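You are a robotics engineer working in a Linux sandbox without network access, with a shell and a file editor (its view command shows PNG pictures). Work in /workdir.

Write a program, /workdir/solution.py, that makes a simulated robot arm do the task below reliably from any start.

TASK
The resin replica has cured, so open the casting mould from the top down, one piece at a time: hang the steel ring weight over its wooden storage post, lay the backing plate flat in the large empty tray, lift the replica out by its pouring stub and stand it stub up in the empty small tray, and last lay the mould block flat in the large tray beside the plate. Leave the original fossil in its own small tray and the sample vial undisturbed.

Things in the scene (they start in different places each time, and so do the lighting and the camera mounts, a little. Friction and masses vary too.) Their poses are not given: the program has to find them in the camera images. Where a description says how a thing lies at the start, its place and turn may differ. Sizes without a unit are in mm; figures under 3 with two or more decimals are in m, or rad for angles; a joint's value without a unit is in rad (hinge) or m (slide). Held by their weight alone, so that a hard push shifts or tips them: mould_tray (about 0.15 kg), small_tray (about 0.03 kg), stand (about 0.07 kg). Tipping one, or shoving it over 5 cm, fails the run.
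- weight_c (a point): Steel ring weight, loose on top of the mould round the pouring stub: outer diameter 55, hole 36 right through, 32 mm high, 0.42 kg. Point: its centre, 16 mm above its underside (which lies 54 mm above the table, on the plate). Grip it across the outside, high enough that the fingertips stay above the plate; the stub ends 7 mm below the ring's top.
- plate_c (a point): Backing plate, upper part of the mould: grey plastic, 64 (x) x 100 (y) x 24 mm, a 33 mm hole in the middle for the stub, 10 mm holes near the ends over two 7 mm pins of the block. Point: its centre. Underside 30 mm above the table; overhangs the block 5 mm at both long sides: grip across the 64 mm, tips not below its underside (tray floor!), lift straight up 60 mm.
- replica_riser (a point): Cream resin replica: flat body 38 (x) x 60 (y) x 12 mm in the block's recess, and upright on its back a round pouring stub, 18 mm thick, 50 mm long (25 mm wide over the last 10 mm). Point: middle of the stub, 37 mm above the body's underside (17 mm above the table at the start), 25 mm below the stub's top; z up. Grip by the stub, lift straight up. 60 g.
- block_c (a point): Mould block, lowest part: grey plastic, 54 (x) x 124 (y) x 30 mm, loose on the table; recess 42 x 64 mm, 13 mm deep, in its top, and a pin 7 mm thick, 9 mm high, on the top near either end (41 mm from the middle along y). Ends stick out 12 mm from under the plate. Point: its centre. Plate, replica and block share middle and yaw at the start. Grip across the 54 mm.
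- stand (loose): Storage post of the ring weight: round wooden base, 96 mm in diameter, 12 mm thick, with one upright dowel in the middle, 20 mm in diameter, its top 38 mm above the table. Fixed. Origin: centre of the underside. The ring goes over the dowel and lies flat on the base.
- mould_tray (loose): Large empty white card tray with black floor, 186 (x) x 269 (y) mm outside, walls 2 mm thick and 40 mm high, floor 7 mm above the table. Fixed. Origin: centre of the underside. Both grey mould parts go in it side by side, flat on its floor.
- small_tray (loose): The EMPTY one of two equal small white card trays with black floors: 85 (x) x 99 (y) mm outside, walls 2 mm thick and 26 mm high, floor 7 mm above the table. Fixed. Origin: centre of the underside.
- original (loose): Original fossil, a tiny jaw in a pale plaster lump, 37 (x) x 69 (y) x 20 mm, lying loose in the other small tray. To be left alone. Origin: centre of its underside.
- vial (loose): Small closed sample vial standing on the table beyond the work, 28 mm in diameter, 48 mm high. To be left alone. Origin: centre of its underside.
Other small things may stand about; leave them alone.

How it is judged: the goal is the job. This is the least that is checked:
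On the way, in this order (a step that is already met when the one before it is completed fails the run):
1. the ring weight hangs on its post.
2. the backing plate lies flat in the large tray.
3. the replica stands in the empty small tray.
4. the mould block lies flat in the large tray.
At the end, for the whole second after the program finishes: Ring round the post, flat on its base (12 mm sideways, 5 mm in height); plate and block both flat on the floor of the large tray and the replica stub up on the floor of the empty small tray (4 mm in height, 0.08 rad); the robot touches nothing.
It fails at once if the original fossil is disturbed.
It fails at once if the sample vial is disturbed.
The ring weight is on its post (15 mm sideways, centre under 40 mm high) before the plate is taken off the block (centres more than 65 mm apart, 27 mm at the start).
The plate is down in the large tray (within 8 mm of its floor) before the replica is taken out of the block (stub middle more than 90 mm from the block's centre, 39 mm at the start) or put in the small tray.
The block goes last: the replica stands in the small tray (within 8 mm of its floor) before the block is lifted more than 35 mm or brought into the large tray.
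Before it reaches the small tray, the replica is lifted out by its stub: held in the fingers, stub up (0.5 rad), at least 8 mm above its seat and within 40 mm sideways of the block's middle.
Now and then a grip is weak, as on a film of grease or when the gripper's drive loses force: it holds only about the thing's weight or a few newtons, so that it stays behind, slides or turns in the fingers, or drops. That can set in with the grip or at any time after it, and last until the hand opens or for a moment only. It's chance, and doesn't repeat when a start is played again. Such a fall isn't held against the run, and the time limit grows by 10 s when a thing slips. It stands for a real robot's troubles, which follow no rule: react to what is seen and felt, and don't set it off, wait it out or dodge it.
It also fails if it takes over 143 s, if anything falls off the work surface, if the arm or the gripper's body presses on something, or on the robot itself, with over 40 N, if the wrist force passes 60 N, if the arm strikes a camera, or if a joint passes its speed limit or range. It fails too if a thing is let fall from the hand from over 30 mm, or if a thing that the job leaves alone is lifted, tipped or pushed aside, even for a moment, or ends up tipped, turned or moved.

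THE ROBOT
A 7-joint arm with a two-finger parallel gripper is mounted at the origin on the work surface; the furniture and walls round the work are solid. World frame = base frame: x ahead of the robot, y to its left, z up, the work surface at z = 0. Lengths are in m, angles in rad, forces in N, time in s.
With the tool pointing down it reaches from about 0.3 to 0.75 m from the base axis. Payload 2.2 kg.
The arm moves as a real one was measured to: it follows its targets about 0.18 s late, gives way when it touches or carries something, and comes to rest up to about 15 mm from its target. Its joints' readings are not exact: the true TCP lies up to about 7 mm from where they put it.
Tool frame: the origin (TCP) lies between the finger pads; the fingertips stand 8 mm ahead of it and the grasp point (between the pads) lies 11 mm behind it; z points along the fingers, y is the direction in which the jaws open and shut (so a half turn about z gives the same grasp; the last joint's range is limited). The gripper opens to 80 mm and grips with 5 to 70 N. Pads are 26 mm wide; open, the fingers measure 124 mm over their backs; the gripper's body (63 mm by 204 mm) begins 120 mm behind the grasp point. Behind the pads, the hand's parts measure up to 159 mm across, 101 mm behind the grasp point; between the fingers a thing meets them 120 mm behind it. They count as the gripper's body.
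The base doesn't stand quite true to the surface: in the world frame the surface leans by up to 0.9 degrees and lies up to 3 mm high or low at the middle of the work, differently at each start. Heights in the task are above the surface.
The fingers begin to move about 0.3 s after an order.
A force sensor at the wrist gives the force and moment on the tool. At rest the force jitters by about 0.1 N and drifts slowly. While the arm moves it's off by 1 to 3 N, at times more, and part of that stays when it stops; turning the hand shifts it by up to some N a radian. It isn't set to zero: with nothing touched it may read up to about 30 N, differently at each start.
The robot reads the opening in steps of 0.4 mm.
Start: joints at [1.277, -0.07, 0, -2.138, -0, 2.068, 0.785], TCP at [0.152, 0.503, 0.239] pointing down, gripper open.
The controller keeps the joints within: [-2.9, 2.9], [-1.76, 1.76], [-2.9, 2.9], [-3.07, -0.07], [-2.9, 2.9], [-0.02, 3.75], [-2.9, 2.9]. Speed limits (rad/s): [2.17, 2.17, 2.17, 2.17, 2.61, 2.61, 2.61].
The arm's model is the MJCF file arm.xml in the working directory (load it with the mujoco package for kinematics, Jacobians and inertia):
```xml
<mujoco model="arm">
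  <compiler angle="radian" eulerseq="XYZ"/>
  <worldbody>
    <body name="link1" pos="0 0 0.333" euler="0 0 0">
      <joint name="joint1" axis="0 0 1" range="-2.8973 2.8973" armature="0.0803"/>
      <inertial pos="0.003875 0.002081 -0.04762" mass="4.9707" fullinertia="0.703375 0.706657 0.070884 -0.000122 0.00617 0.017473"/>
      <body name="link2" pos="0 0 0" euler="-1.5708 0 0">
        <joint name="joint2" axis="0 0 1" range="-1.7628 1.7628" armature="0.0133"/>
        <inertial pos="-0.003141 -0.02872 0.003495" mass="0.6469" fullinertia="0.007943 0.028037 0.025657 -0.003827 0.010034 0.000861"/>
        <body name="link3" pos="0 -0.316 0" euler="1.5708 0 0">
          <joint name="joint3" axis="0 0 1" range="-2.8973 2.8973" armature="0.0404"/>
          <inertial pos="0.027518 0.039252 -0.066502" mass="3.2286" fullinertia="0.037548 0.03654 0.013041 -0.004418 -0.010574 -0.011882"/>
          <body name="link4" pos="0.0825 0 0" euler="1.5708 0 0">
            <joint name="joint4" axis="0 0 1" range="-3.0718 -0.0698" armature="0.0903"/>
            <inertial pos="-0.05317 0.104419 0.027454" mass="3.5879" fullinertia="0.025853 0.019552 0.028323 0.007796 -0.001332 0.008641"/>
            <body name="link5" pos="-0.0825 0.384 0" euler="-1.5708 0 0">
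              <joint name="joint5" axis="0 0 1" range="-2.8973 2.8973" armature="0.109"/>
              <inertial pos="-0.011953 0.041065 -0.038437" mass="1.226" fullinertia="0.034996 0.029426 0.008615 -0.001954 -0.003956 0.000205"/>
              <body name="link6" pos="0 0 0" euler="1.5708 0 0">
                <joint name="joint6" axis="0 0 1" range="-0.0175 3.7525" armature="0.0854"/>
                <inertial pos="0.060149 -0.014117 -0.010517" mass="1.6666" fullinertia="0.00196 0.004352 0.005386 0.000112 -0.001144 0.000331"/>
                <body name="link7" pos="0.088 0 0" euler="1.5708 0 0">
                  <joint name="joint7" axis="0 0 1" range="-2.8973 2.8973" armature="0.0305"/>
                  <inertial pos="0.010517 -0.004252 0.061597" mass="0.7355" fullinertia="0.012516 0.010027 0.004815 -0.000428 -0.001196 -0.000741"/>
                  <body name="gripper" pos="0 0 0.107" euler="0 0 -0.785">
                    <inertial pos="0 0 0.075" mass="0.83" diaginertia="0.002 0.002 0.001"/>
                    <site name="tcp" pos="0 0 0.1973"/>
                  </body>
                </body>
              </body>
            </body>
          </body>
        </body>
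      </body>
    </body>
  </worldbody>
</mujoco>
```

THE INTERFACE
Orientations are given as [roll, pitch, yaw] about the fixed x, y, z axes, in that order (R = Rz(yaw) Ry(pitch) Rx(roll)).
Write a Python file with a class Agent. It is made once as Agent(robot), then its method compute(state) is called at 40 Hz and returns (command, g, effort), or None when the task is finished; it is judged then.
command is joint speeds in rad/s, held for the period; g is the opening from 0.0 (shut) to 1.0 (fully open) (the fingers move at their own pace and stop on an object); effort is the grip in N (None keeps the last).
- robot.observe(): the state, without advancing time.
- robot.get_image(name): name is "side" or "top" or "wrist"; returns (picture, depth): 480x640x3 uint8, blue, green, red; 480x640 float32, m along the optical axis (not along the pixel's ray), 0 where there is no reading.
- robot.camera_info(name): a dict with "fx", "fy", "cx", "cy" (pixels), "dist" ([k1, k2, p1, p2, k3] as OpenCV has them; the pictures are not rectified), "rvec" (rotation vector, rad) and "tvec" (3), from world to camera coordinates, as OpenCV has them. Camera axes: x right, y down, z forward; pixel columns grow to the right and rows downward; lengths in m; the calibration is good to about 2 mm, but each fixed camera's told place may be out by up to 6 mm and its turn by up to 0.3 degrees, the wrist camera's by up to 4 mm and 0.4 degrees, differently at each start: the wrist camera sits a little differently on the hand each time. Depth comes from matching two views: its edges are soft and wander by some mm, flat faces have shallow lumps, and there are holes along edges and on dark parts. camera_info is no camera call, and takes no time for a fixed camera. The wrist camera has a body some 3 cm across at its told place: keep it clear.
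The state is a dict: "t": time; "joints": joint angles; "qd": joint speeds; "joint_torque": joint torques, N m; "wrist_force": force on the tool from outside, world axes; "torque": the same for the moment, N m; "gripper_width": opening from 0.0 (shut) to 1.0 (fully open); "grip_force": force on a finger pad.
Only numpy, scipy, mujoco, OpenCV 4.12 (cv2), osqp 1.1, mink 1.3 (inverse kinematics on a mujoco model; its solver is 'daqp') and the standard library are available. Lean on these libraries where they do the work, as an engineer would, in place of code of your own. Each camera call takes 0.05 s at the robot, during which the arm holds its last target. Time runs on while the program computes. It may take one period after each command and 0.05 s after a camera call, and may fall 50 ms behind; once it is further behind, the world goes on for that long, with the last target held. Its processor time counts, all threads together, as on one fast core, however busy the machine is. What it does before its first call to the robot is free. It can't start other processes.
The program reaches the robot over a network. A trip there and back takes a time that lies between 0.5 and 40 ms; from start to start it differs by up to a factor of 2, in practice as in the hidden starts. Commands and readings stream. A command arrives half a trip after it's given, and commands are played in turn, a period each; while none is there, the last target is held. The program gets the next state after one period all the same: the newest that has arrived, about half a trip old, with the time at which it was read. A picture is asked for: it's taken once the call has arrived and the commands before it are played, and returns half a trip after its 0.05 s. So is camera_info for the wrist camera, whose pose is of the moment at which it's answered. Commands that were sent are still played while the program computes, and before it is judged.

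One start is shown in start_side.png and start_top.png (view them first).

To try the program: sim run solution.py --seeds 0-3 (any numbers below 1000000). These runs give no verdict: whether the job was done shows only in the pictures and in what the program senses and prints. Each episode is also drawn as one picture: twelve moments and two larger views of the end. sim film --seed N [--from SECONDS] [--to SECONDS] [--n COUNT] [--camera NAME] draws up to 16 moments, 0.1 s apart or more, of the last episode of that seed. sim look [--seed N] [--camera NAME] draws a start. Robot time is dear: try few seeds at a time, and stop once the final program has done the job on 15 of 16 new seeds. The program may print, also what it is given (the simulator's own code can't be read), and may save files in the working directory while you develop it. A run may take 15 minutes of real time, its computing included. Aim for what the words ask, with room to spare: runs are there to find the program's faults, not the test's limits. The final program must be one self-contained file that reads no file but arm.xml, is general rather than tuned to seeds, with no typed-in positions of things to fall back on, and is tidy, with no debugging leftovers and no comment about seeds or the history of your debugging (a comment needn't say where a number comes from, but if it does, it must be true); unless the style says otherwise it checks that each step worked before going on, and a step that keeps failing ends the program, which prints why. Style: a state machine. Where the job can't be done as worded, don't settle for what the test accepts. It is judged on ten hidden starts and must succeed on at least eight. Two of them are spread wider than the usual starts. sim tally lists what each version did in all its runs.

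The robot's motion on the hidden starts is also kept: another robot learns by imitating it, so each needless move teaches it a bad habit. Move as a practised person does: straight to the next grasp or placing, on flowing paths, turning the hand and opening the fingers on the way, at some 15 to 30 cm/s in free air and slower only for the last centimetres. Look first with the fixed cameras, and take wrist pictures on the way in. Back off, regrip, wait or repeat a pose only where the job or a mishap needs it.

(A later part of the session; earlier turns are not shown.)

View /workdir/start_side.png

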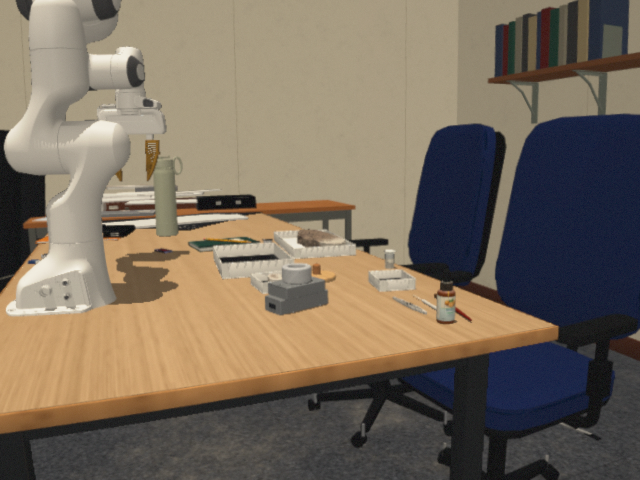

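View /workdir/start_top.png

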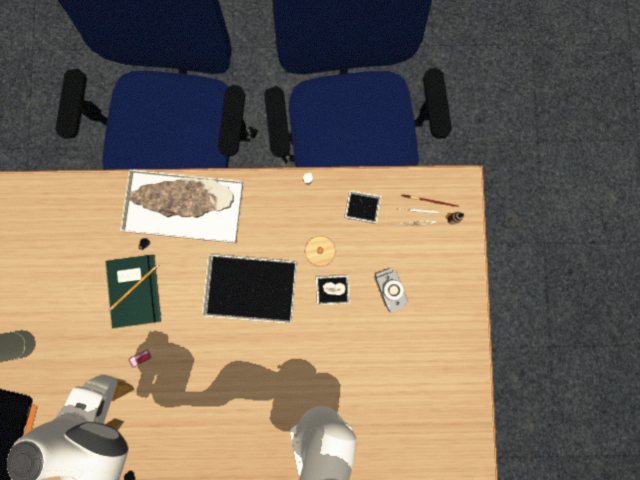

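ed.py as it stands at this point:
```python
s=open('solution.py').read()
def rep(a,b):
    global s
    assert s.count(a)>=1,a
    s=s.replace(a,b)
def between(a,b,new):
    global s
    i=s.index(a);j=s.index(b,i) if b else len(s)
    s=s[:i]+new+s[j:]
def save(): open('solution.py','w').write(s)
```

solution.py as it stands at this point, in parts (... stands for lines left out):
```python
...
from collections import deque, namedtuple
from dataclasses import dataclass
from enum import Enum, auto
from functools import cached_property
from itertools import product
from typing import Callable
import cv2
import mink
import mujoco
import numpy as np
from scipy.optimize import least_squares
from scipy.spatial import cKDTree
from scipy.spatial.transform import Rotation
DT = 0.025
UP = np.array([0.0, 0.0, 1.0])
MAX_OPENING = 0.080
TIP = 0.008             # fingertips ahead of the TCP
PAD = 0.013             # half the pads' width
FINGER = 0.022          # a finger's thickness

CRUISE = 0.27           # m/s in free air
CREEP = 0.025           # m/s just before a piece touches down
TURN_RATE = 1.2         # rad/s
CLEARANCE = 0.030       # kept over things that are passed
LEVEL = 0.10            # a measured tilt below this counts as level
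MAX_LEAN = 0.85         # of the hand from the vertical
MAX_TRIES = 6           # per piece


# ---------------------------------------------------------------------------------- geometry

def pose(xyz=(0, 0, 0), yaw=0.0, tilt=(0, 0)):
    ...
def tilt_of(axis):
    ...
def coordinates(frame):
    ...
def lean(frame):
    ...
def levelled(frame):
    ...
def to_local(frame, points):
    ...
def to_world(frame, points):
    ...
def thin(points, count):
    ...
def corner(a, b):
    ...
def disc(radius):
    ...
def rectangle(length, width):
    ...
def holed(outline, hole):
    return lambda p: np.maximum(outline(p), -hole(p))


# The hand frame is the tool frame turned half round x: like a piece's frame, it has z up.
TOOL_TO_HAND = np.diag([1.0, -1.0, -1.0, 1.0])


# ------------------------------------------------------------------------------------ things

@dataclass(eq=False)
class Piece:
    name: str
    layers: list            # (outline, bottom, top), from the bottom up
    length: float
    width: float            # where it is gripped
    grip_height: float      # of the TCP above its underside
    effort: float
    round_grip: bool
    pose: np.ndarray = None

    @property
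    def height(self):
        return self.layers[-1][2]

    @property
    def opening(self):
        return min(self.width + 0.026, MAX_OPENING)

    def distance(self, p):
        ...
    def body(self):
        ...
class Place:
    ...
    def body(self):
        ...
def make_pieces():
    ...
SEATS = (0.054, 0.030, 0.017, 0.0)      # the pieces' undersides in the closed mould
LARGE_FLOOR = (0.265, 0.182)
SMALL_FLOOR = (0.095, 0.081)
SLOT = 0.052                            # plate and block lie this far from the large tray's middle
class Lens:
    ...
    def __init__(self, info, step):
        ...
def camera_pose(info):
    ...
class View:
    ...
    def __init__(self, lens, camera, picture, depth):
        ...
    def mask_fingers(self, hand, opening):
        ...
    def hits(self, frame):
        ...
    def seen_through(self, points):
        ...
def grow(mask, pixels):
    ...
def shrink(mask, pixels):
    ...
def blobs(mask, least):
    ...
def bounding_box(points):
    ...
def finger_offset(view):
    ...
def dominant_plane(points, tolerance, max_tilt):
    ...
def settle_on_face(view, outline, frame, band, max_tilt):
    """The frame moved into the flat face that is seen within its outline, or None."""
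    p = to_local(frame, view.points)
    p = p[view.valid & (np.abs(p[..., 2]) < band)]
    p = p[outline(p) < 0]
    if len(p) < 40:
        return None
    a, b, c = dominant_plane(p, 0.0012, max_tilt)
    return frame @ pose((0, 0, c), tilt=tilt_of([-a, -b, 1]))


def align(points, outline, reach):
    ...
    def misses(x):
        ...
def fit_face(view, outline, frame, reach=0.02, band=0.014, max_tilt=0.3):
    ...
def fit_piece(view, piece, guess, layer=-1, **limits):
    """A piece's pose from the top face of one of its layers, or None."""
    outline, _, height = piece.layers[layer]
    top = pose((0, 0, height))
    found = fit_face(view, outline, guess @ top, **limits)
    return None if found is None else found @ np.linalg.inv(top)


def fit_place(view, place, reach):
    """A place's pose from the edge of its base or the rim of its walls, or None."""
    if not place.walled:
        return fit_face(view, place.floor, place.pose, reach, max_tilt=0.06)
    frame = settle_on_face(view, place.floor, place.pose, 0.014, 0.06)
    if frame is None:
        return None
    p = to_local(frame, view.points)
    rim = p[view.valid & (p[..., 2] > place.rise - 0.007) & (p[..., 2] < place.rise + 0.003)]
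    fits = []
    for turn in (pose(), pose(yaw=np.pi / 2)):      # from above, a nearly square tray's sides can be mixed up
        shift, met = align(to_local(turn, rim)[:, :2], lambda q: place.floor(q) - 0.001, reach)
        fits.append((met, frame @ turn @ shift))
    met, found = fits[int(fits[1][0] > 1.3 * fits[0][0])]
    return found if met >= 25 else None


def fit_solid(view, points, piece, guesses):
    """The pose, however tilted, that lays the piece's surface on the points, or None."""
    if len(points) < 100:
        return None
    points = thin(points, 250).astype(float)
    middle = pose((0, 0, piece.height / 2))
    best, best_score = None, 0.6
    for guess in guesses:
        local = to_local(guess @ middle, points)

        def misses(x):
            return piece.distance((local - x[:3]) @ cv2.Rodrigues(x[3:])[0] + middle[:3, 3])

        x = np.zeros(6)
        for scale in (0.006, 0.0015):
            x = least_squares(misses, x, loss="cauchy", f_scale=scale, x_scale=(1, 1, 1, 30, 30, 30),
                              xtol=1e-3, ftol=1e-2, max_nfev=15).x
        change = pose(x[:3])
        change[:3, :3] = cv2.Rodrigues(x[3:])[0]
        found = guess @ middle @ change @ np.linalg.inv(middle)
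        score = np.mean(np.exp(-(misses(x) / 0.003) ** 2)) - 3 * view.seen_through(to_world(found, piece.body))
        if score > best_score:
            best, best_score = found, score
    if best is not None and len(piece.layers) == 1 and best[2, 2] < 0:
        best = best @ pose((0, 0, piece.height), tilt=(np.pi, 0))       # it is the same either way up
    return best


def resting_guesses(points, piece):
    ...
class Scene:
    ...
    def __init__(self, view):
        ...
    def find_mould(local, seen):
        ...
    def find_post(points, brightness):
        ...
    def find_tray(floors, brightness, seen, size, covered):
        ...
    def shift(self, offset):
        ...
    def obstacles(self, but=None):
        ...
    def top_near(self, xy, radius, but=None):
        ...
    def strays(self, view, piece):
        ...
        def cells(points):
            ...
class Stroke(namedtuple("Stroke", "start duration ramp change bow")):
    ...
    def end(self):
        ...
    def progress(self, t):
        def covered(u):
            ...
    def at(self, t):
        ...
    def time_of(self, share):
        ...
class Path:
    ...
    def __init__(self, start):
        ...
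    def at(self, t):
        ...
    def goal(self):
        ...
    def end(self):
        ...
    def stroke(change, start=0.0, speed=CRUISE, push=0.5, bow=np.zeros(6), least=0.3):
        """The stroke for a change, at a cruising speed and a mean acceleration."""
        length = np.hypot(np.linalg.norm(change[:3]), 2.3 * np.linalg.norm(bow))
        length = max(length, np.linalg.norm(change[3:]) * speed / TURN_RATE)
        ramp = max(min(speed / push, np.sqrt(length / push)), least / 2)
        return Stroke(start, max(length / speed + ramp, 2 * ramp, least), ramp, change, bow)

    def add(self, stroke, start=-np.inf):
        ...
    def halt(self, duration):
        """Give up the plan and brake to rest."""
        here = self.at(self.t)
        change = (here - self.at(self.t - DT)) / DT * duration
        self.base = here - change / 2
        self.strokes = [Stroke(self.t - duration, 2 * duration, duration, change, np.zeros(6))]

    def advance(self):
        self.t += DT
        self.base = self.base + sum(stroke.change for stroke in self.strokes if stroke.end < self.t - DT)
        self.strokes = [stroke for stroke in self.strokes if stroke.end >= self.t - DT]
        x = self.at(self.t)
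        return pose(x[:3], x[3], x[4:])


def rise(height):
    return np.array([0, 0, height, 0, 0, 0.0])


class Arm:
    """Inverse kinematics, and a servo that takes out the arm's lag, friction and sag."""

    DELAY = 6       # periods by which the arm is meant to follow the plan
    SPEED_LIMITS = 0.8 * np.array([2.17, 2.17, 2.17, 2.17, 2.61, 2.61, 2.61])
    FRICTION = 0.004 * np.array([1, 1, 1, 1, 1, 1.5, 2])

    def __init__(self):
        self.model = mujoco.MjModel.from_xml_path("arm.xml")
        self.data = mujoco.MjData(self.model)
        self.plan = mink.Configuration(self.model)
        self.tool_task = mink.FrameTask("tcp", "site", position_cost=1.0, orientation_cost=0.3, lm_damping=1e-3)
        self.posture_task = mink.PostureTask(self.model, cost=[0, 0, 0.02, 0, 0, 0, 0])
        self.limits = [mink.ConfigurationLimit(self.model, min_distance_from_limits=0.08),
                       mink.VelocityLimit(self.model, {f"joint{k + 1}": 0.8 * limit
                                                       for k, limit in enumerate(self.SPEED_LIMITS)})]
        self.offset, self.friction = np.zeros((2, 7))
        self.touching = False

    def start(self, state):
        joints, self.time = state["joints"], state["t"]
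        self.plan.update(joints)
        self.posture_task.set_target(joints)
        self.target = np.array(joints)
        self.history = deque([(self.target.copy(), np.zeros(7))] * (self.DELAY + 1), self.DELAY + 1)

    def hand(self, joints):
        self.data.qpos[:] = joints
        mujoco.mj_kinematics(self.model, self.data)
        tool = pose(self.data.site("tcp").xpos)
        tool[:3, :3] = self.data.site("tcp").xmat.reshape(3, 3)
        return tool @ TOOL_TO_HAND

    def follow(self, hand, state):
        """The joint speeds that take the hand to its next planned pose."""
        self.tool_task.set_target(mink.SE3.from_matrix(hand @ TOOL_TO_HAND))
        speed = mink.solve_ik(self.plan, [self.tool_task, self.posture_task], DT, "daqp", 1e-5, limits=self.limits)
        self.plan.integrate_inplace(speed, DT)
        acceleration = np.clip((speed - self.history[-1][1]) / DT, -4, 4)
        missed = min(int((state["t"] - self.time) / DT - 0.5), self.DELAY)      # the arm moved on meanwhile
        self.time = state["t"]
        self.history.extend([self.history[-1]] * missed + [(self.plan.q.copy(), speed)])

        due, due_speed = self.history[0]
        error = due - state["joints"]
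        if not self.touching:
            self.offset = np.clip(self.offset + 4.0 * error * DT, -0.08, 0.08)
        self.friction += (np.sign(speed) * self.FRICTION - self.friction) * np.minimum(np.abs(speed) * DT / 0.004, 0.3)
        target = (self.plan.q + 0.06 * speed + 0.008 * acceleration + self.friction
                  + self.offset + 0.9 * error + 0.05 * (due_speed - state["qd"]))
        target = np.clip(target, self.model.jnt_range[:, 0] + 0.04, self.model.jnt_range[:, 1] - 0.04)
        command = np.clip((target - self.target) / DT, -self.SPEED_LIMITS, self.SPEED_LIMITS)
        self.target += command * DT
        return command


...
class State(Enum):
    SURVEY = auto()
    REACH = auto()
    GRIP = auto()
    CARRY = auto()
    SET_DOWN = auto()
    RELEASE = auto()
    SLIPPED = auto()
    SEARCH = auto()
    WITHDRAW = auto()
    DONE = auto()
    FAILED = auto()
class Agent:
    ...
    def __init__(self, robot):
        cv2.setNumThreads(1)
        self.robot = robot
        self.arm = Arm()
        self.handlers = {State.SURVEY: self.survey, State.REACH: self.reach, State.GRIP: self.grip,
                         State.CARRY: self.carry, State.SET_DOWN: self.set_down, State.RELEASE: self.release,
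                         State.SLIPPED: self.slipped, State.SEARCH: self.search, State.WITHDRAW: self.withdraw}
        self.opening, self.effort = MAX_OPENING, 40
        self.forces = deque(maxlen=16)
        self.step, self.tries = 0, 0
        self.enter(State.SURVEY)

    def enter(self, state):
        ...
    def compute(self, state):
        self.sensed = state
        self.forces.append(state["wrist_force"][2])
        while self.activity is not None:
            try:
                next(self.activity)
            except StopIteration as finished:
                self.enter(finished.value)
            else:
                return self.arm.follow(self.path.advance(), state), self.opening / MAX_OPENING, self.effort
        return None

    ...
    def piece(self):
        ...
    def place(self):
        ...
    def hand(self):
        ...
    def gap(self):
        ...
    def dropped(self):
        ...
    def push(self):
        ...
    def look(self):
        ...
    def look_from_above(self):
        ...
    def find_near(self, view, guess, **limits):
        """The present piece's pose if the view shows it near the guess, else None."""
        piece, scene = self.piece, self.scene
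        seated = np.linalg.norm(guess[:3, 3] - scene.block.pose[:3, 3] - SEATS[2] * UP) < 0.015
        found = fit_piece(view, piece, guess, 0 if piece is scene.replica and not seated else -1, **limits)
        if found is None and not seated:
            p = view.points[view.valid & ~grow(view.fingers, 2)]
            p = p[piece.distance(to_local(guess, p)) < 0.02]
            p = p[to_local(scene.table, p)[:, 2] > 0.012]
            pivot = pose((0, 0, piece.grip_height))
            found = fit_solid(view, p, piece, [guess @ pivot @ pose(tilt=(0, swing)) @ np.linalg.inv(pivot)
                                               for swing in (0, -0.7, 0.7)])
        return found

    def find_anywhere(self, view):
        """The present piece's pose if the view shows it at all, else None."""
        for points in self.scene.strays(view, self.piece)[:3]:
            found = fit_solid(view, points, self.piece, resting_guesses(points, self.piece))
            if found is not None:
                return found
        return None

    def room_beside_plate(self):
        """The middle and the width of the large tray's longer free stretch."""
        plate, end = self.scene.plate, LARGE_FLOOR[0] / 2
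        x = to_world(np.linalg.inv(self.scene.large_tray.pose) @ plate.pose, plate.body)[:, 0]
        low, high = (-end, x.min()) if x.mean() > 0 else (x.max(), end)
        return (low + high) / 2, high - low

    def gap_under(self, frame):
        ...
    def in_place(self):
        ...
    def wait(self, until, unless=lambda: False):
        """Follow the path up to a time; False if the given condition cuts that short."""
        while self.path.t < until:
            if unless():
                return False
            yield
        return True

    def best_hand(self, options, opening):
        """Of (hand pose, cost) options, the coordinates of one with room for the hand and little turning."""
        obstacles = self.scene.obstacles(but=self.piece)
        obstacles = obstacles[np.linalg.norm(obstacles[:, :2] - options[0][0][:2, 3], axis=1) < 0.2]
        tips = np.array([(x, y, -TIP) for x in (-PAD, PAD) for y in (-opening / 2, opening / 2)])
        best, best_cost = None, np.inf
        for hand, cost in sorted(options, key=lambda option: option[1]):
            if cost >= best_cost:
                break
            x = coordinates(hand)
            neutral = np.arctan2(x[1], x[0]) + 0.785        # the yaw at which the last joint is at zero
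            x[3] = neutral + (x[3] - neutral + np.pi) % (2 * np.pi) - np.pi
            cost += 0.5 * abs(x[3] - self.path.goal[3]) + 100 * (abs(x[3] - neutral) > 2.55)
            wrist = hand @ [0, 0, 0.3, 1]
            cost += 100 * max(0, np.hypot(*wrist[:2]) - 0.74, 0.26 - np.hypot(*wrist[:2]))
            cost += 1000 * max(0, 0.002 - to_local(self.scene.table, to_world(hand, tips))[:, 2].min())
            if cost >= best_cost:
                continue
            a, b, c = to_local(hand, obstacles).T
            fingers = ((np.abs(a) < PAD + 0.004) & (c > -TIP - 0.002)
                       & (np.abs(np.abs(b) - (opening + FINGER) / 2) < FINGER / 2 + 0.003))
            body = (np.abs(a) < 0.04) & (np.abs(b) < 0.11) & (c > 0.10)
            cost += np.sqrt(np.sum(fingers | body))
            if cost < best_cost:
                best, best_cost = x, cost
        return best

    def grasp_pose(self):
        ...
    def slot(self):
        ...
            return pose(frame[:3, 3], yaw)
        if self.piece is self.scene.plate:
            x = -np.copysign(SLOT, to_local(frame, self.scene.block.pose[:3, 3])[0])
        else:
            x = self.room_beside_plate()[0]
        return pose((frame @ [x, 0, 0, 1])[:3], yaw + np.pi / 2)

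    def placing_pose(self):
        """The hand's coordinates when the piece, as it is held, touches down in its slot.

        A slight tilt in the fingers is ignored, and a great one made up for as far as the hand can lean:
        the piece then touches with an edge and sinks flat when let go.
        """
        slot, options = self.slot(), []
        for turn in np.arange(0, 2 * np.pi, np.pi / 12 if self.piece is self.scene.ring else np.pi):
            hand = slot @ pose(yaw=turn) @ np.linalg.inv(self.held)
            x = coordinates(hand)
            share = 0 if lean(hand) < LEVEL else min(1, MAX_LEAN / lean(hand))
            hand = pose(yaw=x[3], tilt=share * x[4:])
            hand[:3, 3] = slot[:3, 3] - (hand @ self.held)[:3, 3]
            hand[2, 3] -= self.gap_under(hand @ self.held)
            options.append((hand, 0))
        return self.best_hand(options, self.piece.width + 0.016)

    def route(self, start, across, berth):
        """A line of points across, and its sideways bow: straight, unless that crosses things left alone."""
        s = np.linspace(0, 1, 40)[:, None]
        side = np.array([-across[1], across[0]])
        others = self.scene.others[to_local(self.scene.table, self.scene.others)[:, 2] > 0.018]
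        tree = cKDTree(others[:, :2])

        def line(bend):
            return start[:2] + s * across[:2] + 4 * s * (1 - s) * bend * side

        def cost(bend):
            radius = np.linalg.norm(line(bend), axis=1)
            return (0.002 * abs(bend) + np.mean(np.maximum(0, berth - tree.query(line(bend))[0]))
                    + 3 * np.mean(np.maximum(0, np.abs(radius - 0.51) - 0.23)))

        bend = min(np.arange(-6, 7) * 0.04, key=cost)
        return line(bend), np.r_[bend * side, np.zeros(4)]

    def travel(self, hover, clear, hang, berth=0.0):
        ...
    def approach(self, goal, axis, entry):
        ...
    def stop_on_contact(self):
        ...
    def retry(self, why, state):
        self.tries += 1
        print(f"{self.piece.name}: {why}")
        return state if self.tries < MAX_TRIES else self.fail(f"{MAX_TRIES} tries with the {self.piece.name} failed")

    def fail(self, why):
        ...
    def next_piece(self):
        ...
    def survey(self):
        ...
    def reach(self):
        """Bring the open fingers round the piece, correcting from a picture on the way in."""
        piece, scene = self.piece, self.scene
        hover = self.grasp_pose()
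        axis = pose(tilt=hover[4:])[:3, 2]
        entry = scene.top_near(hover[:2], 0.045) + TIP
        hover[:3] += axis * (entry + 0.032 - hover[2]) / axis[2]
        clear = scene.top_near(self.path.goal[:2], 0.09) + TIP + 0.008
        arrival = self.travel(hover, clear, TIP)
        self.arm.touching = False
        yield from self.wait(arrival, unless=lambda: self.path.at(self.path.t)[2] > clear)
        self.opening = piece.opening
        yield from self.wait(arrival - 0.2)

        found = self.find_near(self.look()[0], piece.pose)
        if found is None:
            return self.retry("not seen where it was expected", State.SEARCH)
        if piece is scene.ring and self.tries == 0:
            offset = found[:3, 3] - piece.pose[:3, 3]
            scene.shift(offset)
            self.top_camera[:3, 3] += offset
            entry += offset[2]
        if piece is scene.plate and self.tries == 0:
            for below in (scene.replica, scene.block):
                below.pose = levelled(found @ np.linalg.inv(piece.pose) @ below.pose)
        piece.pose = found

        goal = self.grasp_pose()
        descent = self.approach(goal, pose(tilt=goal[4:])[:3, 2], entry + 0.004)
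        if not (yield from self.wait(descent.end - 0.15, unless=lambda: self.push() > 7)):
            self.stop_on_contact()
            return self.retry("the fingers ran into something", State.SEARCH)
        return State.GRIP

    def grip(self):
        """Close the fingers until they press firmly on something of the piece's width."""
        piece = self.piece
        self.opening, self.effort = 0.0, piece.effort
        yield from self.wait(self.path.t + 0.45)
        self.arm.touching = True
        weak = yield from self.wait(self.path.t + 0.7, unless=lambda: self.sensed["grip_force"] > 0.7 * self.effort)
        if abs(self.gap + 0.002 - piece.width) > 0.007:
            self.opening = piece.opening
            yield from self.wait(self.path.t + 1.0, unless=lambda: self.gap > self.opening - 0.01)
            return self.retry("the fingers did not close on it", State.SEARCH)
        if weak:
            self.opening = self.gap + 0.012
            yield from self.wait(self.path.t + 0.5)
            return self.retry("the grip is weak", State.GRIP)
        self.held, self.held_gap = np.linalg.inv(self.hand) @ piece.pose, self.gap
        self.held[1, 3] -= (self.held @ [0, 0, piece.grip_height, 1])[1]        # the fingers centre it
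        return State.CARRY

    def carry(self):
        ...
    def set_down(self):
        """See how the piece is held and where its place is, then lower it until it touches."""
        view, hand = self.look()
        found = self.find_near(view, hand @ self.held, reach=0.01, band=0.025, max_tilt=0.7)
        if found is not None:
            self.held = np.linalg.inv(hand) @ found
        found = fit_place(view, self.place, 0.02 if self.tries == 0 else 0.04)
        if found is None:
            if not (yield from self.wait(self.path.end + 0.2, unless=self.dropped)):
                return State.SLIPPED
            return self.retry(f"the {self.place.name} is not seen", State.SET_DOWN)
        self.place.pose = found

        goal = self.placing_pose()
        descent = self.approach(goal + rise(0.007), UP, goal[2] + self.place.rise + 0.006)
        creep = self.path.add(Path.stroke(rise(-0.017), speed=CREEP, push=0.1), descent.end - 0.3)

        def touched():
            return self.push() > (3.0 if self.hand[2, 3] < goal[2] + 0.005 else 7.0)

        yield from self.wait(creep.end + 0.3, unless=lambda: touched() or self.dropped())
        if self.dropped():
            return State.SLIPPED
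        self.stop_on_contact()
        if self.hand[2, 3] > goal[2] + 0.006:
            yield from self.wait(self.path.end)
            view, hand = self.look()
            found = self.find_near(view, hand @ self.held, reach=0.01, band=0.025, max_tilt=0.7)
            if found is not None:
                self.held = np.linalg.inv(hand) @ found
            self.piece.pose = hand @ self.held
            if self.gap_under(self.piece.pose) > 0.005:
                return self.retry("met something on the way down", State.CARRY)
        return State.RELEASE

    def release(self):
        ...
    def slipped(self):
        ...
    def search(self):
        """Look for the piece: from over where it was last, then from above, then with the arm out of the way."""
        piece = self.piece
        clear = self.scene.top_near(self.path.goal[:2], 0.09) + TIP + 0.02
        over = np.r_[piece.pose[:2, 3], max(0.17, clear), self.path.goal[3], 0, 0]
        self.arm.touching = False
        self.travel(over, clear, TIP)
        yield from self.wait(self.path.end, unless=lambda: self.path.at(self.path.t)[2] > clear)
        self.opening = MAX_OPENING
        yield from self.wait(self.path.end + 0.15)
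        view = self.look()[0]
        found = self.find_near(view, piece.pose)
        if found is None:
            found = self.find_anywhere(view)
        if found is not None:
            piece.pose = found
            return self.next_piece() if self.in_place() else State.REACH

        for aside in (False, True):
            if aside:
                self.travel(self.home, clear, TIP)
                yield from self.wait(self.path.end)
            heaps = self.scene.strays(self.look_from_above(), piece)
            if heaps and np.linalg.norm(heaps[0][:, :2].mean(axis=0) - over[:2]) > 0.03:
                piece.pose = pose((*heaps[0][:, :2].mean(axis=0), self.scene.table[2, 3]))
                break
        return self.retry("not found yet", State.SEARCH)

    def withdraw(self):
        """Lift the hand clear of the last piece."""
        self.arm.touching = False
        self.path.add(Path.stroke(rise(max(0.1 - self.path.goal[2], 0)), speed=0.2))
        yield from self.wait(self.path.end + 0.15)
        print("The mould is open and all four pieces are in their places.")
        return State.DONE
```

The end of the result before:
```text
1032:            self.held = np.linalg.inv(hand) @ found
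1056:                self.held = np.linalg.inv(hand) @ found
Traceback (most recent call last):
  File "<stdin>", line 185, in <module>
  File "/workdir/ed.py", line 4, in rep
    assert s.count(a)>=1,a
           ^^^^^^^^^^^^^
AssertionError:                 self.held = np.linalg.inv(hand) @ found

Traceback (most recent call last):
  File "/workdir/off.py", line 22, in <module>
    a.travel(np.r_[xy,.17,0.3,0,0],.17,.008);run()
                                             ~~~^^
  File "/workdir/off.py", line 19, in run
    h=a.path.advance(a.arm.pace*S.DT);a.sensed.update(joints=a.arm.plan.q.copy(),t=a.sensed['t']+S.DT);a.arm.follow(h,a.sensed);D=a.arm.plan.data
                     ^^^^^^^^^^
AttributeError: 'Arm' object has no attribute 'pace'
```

```bash
cd /workdir; wc -l solution.py; grep -n "^def \|^class \|    def " solution.py | awk '{print $2,$3}' | sort | uniq -d; ls /tmp/bash_jobs.$UID/* | tail -8
```

```text
1119 solution.py
def __init__(self,
def at(self,
def body(self):
def end(self):
def misses(x):
pid
stderr
stdout
waiter
```

```bash
cd /workdir; cat > e1.py <<'E'
from ed import *
rep("MAX_LEAN = 0.85 ","MAX_LEAN = 1.0  ")
between("class Arm:","    def start(self, state)",'''class Arm:
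    """Inverse kinematics, and a servo that takes out the arm's lag, friction and sag."""

    DELAY = 6       # periods by which the arm is meant to follow the plan
    SPEED_LIMITS = 0.75 * np.array([2.17, 2.17, 2.17, 2.17, 2.61, 2.61, 2.61])
    FRICTION = 0.004 * np.array([1, 1, 1, 1, 1, 1.5, 2])
    EASY_RANGE = np.array([(-2.7, 2.7), (-1.5, 1.5), (-2, 2), (-2.9, -0.75), (-2.5, 2.5), (0.5, 3.55), (-2.7, 2.7)])

    def __init__(self):
        self.model = mujoco.MjModel.from_xml_path("arm.xml")
        self.data = mujoco.MjData(self.model)
        self.plan, self.trial = mink.Configuration(self.model), mink.Configuration(self.model)
        self.tool_task = mink.FrameTask("tcp", "site", position_cost=1.0, orientation_cost=0.3, lm_damping=1.0)
        self.elbow_task = mink.PostureTask(self.model, cost=[0, 0, 0.03, 0, 0, 0, 0], gain=0.02)
        self.tasks = [self.tool_task, self.elbow_task, mink.DampingTask(self.model, cost=0.015)]
        self.limits = [mink.ConfigurationLimit(self.model, min_distance_from_limits=0.08)]
        self.offset, self.friction = np.zeros((2, 7))
        self.pace = 1.0             # share of the plan's speed that the joints can keep up with
        self.touching = False       # the servo does not wind up against something touched

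''')
rep("self.posture_task.set_target","self.elbow_task.set_target")
between("    def follow(self","        acceleration =",'''    def solve(self, configuration, hand):
        self.tool_task.set_target(mink.SE3.from_matrix(hand @ TOOL_TO_HAND))
        return mink.solve_ik(configuration, self.tasks, DT, "daqp", limits=self.limits)

    def strain(self, start, goal):
        """Rehearse a move between hand coordinates: the cost of its joint travel and of all it comes too near."""
        self.trial.update(self.plan.q)
        waypoints = [*np.linspace(start, goal + rise(0.07), 24), *np.linspace(goal + rise(0.07), goal, 5), goal]
        travel, excess = np.zeros(7), 0.0
        for x in waypoints:
            speed = self.solve(self.trial, pose(x[:3], x[3], x[4:]))
            self.trial.integrate_inplace(speed, DT)
            travel += np.abs(speed) * DT
            q, data = self.trial.q, self.trial.data
            wrist = min(np.hypot(*data.body(name).xpos[:2]) for name in ("link6", "link7", "gripper"))
            excess += max(0, *(self.EASY_RANGE[:, 0] - q), *(q - self.EASY_RANGE[:, 1]), 5 * (0.24 - wrist))
        miss = np.linalg.norm(self.trial.data.site("tcp").xpos - goal[:3])
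        return 0.2 * travel.sum() + 20 * excess + 1000 * max(0, miss - 0.001)

    def follow(self, hand, state):
        """The joint speeds that take the hand to its next planned pose."""
        speed = self.solve(self.plan, hand)
        load = np.max(np.abs(speed) / self.SPEED_LIMITS)
        speed /= max(1, load)
        self.pace = np.clip(self.pace * (1 + 0.2 * (0.8 - load)), 0.2, 1)
        self.plan.integrate_inplace(speed, DT)
''')
rep("    def advance(self):\n        self.t += DT","    def advance(self, step):\n        self.t += step")
rep("return self.arm.follow(self.path.advance(), state), self.opening / MAX_OPENING, self.effort",
"command = self.arm.follow(self.path.advance(self.arm.pace * DT), state)\n                return command, self.opening / MAX_OPENING, self.effort")
rep("np.linalg.norm(change[3:]) * speed / TURN_RATE","np.linalg.norm(change[3:] * [1, 2, 2]) * speed / TURN_RATE")
between("    def best_hand(","    def slot(",'''    def best_hand(self, options, opening, adjusting):
        """Of (hand pose, cost) options, the coordinates of one with room for the hand and little turning.

        When adjusting a move that is nearly done, the hand keeps close to the way it is turned.
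        """
        start = self.path.goal
        obstacles = self.scene.obstacles(but=self.piece)
        obstacles = obstacles[np.linalg.norm(obstacles[:, :2] - options[0][0][:2, 3], axis=1) < 0.35]
        tips = np.array([(x, y, -TIP) for x in (-PAD, PAD) for y in (-opening / 2, opening / 2)])
        ranked = []
        for hand, cost in options:
            x = coordinates(hand)
            neutral = np.arctan2(x[1], x[0]) + 0.785        # the yaw at which the last joint is at zero
            middle = start[3] if adjusting else neutral
            x[3] = middle + (x[3] - middle + np.pi) % (2 * np.pi) - np.pi
            turn = np.linalg.norm(x[3:] - start[3:])
            cost += 100 * max(0, turn - 0.1) if adjusting else 0.5 * turn + 100 * (abs(x[3] - neutral) > 2.55)
            cost += 1000 * max(0, 0.002 - to_local(self.scene.table, to_world(hand, tips))[:, 2].min())
            ranked.append((cost, x, hand))
        best, best_cost = None, np.inf
        for cost, x, hand in sorted(ranked, key=lambda option: option[0]):
            if cost >= best_cost:
                break
            p = to_local(hand, obstacles)
            a, b, c = p.T
            fingers = ((np.abs(a) < PAD + 0.004) & (c > -TIP - 0.002)
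                       & (np.abs(np.abs(b) - (opening + FINGER) / 2) < FINGER / 2 + 0.003))
            body = (np.abs(a) < np.where(c > 0.19, 0.075, 0.042)) & (np.abs(b) < 0.112) & (c > 0.10)
            camera = np.linalg.norm(p - self.mount[:3, 3], axis=1) < 0.05
            cost += np.sqrt(np.sum(fingers)) + 30 * np.any(body | camera) + 30 * ((hand @ self.mount)[2, 3] < 0.06)
            if cost < best_cost and lean(hand) > LEVEL and not adjusting:
                cost += self.arm.strain(start, x)
            if cost < best_cost:
                best, best_cost = x, cost
        return best

    def grasp_pose(self, adjusting=False):
        """Square on to the piece if there is room; else turned, shallower or, if it lies tilted, slanting."""
        piece = self.piece
        grasp = levelled(piece.pose @ pose((0, 0, piece.grip_height)))
        turns, slants = np.array([0, np.pi]), [0]
        if lean(grasp) > 0.3:
            slants = np.arange(-15, 16) * 0.2
            if piece.round_grip:        # close the fingers on the level
                grasp = grasp @ pose(yaw=np.arctan2(grasp[2, 1], grasp[2, 0]))
        elif piece.round_grip and self.tries:
            turns = np.arange(12) * np.pi / 6
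        options = []
        for turn, slant in product(turns, slants):
            hand = grasp @ pose(yaw=turn) @ pose(tilt=(0, slant))
            to_right = min(abs(slant), np.pi - abs(slant)) if piece.reversible else abs(slant)
            if lean(hand) < MAX_LEAN:
                cost = 3 * to_right ** 2 + 3 * lean(hand) ** 2 + 30 * max(0, to_right - MAX_LEAN - 0.3)
                options += [(hand @ pose((0, 0, back)), cost + 200 * back) for back in (0, 0.005, 0.01)]
        return self.best_hand(options, piece.opening, adjusting) if options else None

''')
between("    def placing_pose(","    def route(",'''    def placing_pose(self, adjusting=False):
        """The hand's coordinates when the piece, as it is held, touches down in its slot.

        A slight tilt in the fingers is ignored, and a great one made up for as far as the hand can lean:
        the piece then touches with an edge and sinks flat when let go.
        """
        slot, options = self.slot(), []
        tilt = lean(self.held)
        leans = [0] if tilt < LEVEL else min(tilt, MAX_LEAN) * np.array([1, 0.85, 0.7])
        count = 24 if self.piece is self.scene.ring else 4 if self.piece.round_grip and tilt > 0.3 else 2
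        for turn, hand_lean in product(np.arange(count) * 2 * np.pi / count, leans):
            x = coordinates(slot @ pose(yaw=turn) @ np.linalg.inv(self.held))
            hand = pose(yaw=x[3], tilt=x[4:] * hand_lean / max(tilt, LEVEL))
            hand[:3, 3] = slot[:3, 3] - (hand @ self.held)[:3, 3]
            hand[2, 3] -= self.gap_under(hand @ self.held)
            options.append((hand, 10 * (tilt - hand_lean) + 2 * (count == 4) * abs(np.sin(turn))))
        return self.best_hand(options, self.piece.width + 0.016, adjusting)

''')
rep("""        hover = self.grasp_pose()
""","""        hover = self.grasp_pose()
        if hover is None:
            return self.fail(f"the {piece.name} lies so that the fingers cannot get across it")
""")
rep("""        goal = self.grasp_pose()
""","""        goal = self.grasp_pose(adjusting=True)
        if goal is None or np.linalg.norm(goal[3:] - hover[3:]) > 0.4:
            return self.retry("lies otherwise than expected", State.REACH)
""")
rep("        goal = self.placing_pose()","        goal = self.placing_pose(adjusting=True)")
rep("""    @property
    def opening(self):""","""    @property
    def reversible(self):
        return len(self.layers) == 1

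    def turned_over(self, frame):
        return frame @ pose((0, 0, self.height), tilt=(np.pi, 0))

    @property
    def opening(self):""")
rep("""    if best is not None and len(piece.layers) == 1 and best[2, 2] < 0:
        best = best @ pose((0, 0, piece.height), tilt=(np.pi, 0))       # it is the same either way up
    return best""","""    return piece.turned_over(best) if best is not None and piece.reversible and best[2, 2] < 0 else best""")
between("def fit_place(","def fit_solid(",'''def fit_place(view, place, knocked):
    """A place's pose from the edge of its base or the rim of its walls, or None."""
    reach = 0.045 if knocked else 0.02
    if not place.walled:
        return fit_face(view, place.floor, place.pose, reach, max_tilt=0.06)
    frame = settle_on_face(view, place.floor, place.pose, 0.014, 0.06)
    if frame is None:
        return None
    p = to_local(frame, view.points)
    rim = p[view.valid & (p[..., 2] > place.rise - 0.007) & (p[..., 2] < place.rise + 0.003)]
    rim = thin(rim[np.abs(place.floor(rim)) < reach + 0.01], 200)
    best, most = None, 25
    for turn in (0, np.pi / 2, 0.3, -0.3, 0.6, -0.6)[:6 if knocked else 2]:     # the sides may have been mixed up
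        shift, met = align(to_local(pose(yaw=turn), rim)[:, :2], lambda q: place.floor(q) - 0.001, reach)
        if met > most:
            best, most = frame @ pose(yaw=turn) @ shift, 1.25 * met
    return best


''')
rep("fit_place(view, self.place, 0.02 if self.tries == 0 else 0.04)","fit_place(view, self.place, self.troubled)")
rep("        self.tries += 1\n","        self.tries += 1\n        self.troubled = True\n")
rep("        self.step, self.tries = 0, 0\n","        self.step, self.tries = 0, 0\n        self.troubled = False       # after a mishap, loose things may have been knocked\n")
rep("""    p = p[outline(p) < 0]
    if len(p) < 40:""","""    inside = outline(p)
    p = p[inside < (0 if np.sum(inside < 0) > 100 else 0.025)]
    if len(p) < 40:""")
rep("""            p = p[to_local(scene.table, p)[:, 2] > 0.012]
""","""            p = p[to_local(scene.table, p)[:, 2] > 0.008]
            p = p[cKDTree(scene.obstacles(but=piece)).query(p, distance_upper_bound=0.005)[0] > 0.005]
""")
rep("self.held = np.linalg.inv(hand) @ found","self.hold(hand, found)")
between("        self.held, self.held_gap =","        self.held[1, 3] -=","        self.hold(self.hand, piece.pose)\n        self.held_gap = self.gap\n")
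rep("    def room_beside_plate(self):",'''    def hold(self, hand, frame):
        """Note how the piece sits in the hand."""
        self.held = np.linalg.inv(hand) @ frame
        if self.piece.reversible and self.held[2, 2] < 0:
            self.held = self.piece.turned_over(self.held)

    def room_beside_plate(self):''')
rep("""        found = self.find_near(view, piece.pose)
        if found is None:
            found = self.find_anywhere(view)
""","""        for place in self.scene.places:
            if place.floor(to_local(place.pose, over[:3])) < 0.05:
                found = fit_place(view, place, True)
                place.pose = place.pose if found is None else found
        found = self.find_near(view, piece.pose)
        if found is None:
            found = self.find_anywhere(view)
""")
rep("yield from self.wait(self.path.end + 0.15)\n        view","yield from self.wait(self.path.end + 0.2)\n        view")
save()
E
python e1.py && OMP_NUM_THREADS=1 python off.py 0
```

```text
0 r 0.49 lean 36 46 resid  8 cpu 0.03 0.16 [ 0.04  1.08 -1.   -0.4   2.37 -1.79  2.36  1.89  0.08]
0 r 0.65 lean 33 57 resid  0 cpu 0.04 0.15 [ 0.21  1.85 -0.8  -0.45  2.25 -1.73  3.19  1.01  1.03]
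0 r 0.47 lean 36 46 resid  8 cpu 0.03 0.17 [ 0.04  1.14 -1.   -0.38  2.43 -1.75  2.39  2.02  0.08]
0 r 0.55 lean 36 46 resid  8 cpu 0.05 0.19 [ 0.05  1.2  -1.   -0.46  2.16 -1.55  2.25  1.43  0.15]
0 r 0.56 lean 33 40 resid 17 cpu 0.03 0.23 [ 0.05  0.93 -1.   -0.46  2.23 -1.51  3.52  1.09  0.13]
0 r 0.67 lean 21 49 resid 20 cpu 0.05 0.15 [ 0.18  1.37 -1.   -0.49  2.13 -1.43  2.93  1.74  0.09]
2 r 0.52 lean 33 57 resid 11 cpu 0.07 0.05 [ 1.39  1.75 -0.26 -0.34  2.63 -1.64  3.1   2.82  0.97]
2 r 0.55 lean 33 40 resid 29 cpu 0.03 0.03 [ 0.13  1.6  -0.98 -0.45  2.25 -1.01  2.48  1.51  0.12]
2 r 0.44 lean 33 57 resid 11 cpu 0.03 0.05 [ 0.22  1.87 -0.54 -0.29  2.78 -1.18  2.87  1.71  0.13]
2 r 0.56 lean 33 57 resid 11 cpu 0.04 0.04 [ 0.05  1.45 -1.   -0.48  2.11 -1.34  2.32  1.64  0.12]
2 r 0.48 lean 33 57 resid 11 cpu 0.02 0.01 [ 0.04  1.25 -1.   -0.39  2.38 -1.48  2.29  2.25  0.08]
2 r 0.46 lean 33 57 resid 11 cpu 0.04 0.02 [ 0.09  1.   -1.   -0.37  2.45 -0.76  2.33  2.1   0.13]
0 r 0.48 lean 36 46 resid  8 cpu 0.03 0.17 [ 0.04  1.09 -1.   -0.4   2.38 -1.79  2.36  1.89  0.08]
0 r 0.65 lean 44 32 resid 14 cpu 0.02 0.25 [ 0.55  1.96 -0.49 -0.46  2.21 -1.76  3.25  2.62  0.5 ]
0 r 0.40 lean 36 46 resid  8 cpu 0.03 0.16 [ 0.02  1.39 -1.   -0.32  2.62 -2.11  2.32  1.82  0.07]
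0 r 0.60 lean 21 57 resid 11 cpu 0.06 0.08 [ 0.06  1.15 -1.   -0.51  1.95 -1.55  2.19  1.55  0.18]
0 r 0.55 lean 36 46 resid  8 cpu 0.03 0.19 [ 0.1   1.13 -1.   -0.46  2.14 -1.19  2.22  1.41  0.08]
0 r 0.64 lean 36 46 resid  8 cpu 0.03 0.17 [ 0.06  0.7  -1.   -0.55  1.78 -1.08  2.14  1.38  0.15]
2 r 0.45 lean 33 40 resid 29 cpu 0.06 0.04 [ 1.09  1.96 -0.28 -0.28  2.84 -0.97  3.1   2.33  0.13]
2 r 0.55 lean 33 40 resid 29 cpu 0.03 0.03 [ 0.18  1.71 -0.8  -0.41  2.4  -1.01  2.69  1.45  0.11]
2 r 0.52 lean 22 49 resid 32 cpu 0.07 0.04 [ 0.35  1.58 -1.   -0.31  2.72 -1.39  3.31  0.88  0.11]
2 r 0.62 lean 33 57 resid 11 cpu 0.06 0.05 [ 1.14  1.96 -0.2  -0.42  2.37 -1.35  3.28  1.62  0.49]
2 r 0.44 lean 33 57 resid 11 cpu 0.02 0.01 [ 0.04  1.3  -1.   -0.35  2.51 -1.48  2.3   2.25  0.08]
2 r 0.57 lean 33 57 resid 11 cpu 0.03 0.02 [ 0.08  0.89 -1.   -0.48  2.07 -0.76  2.22  2.09  0.16]
```

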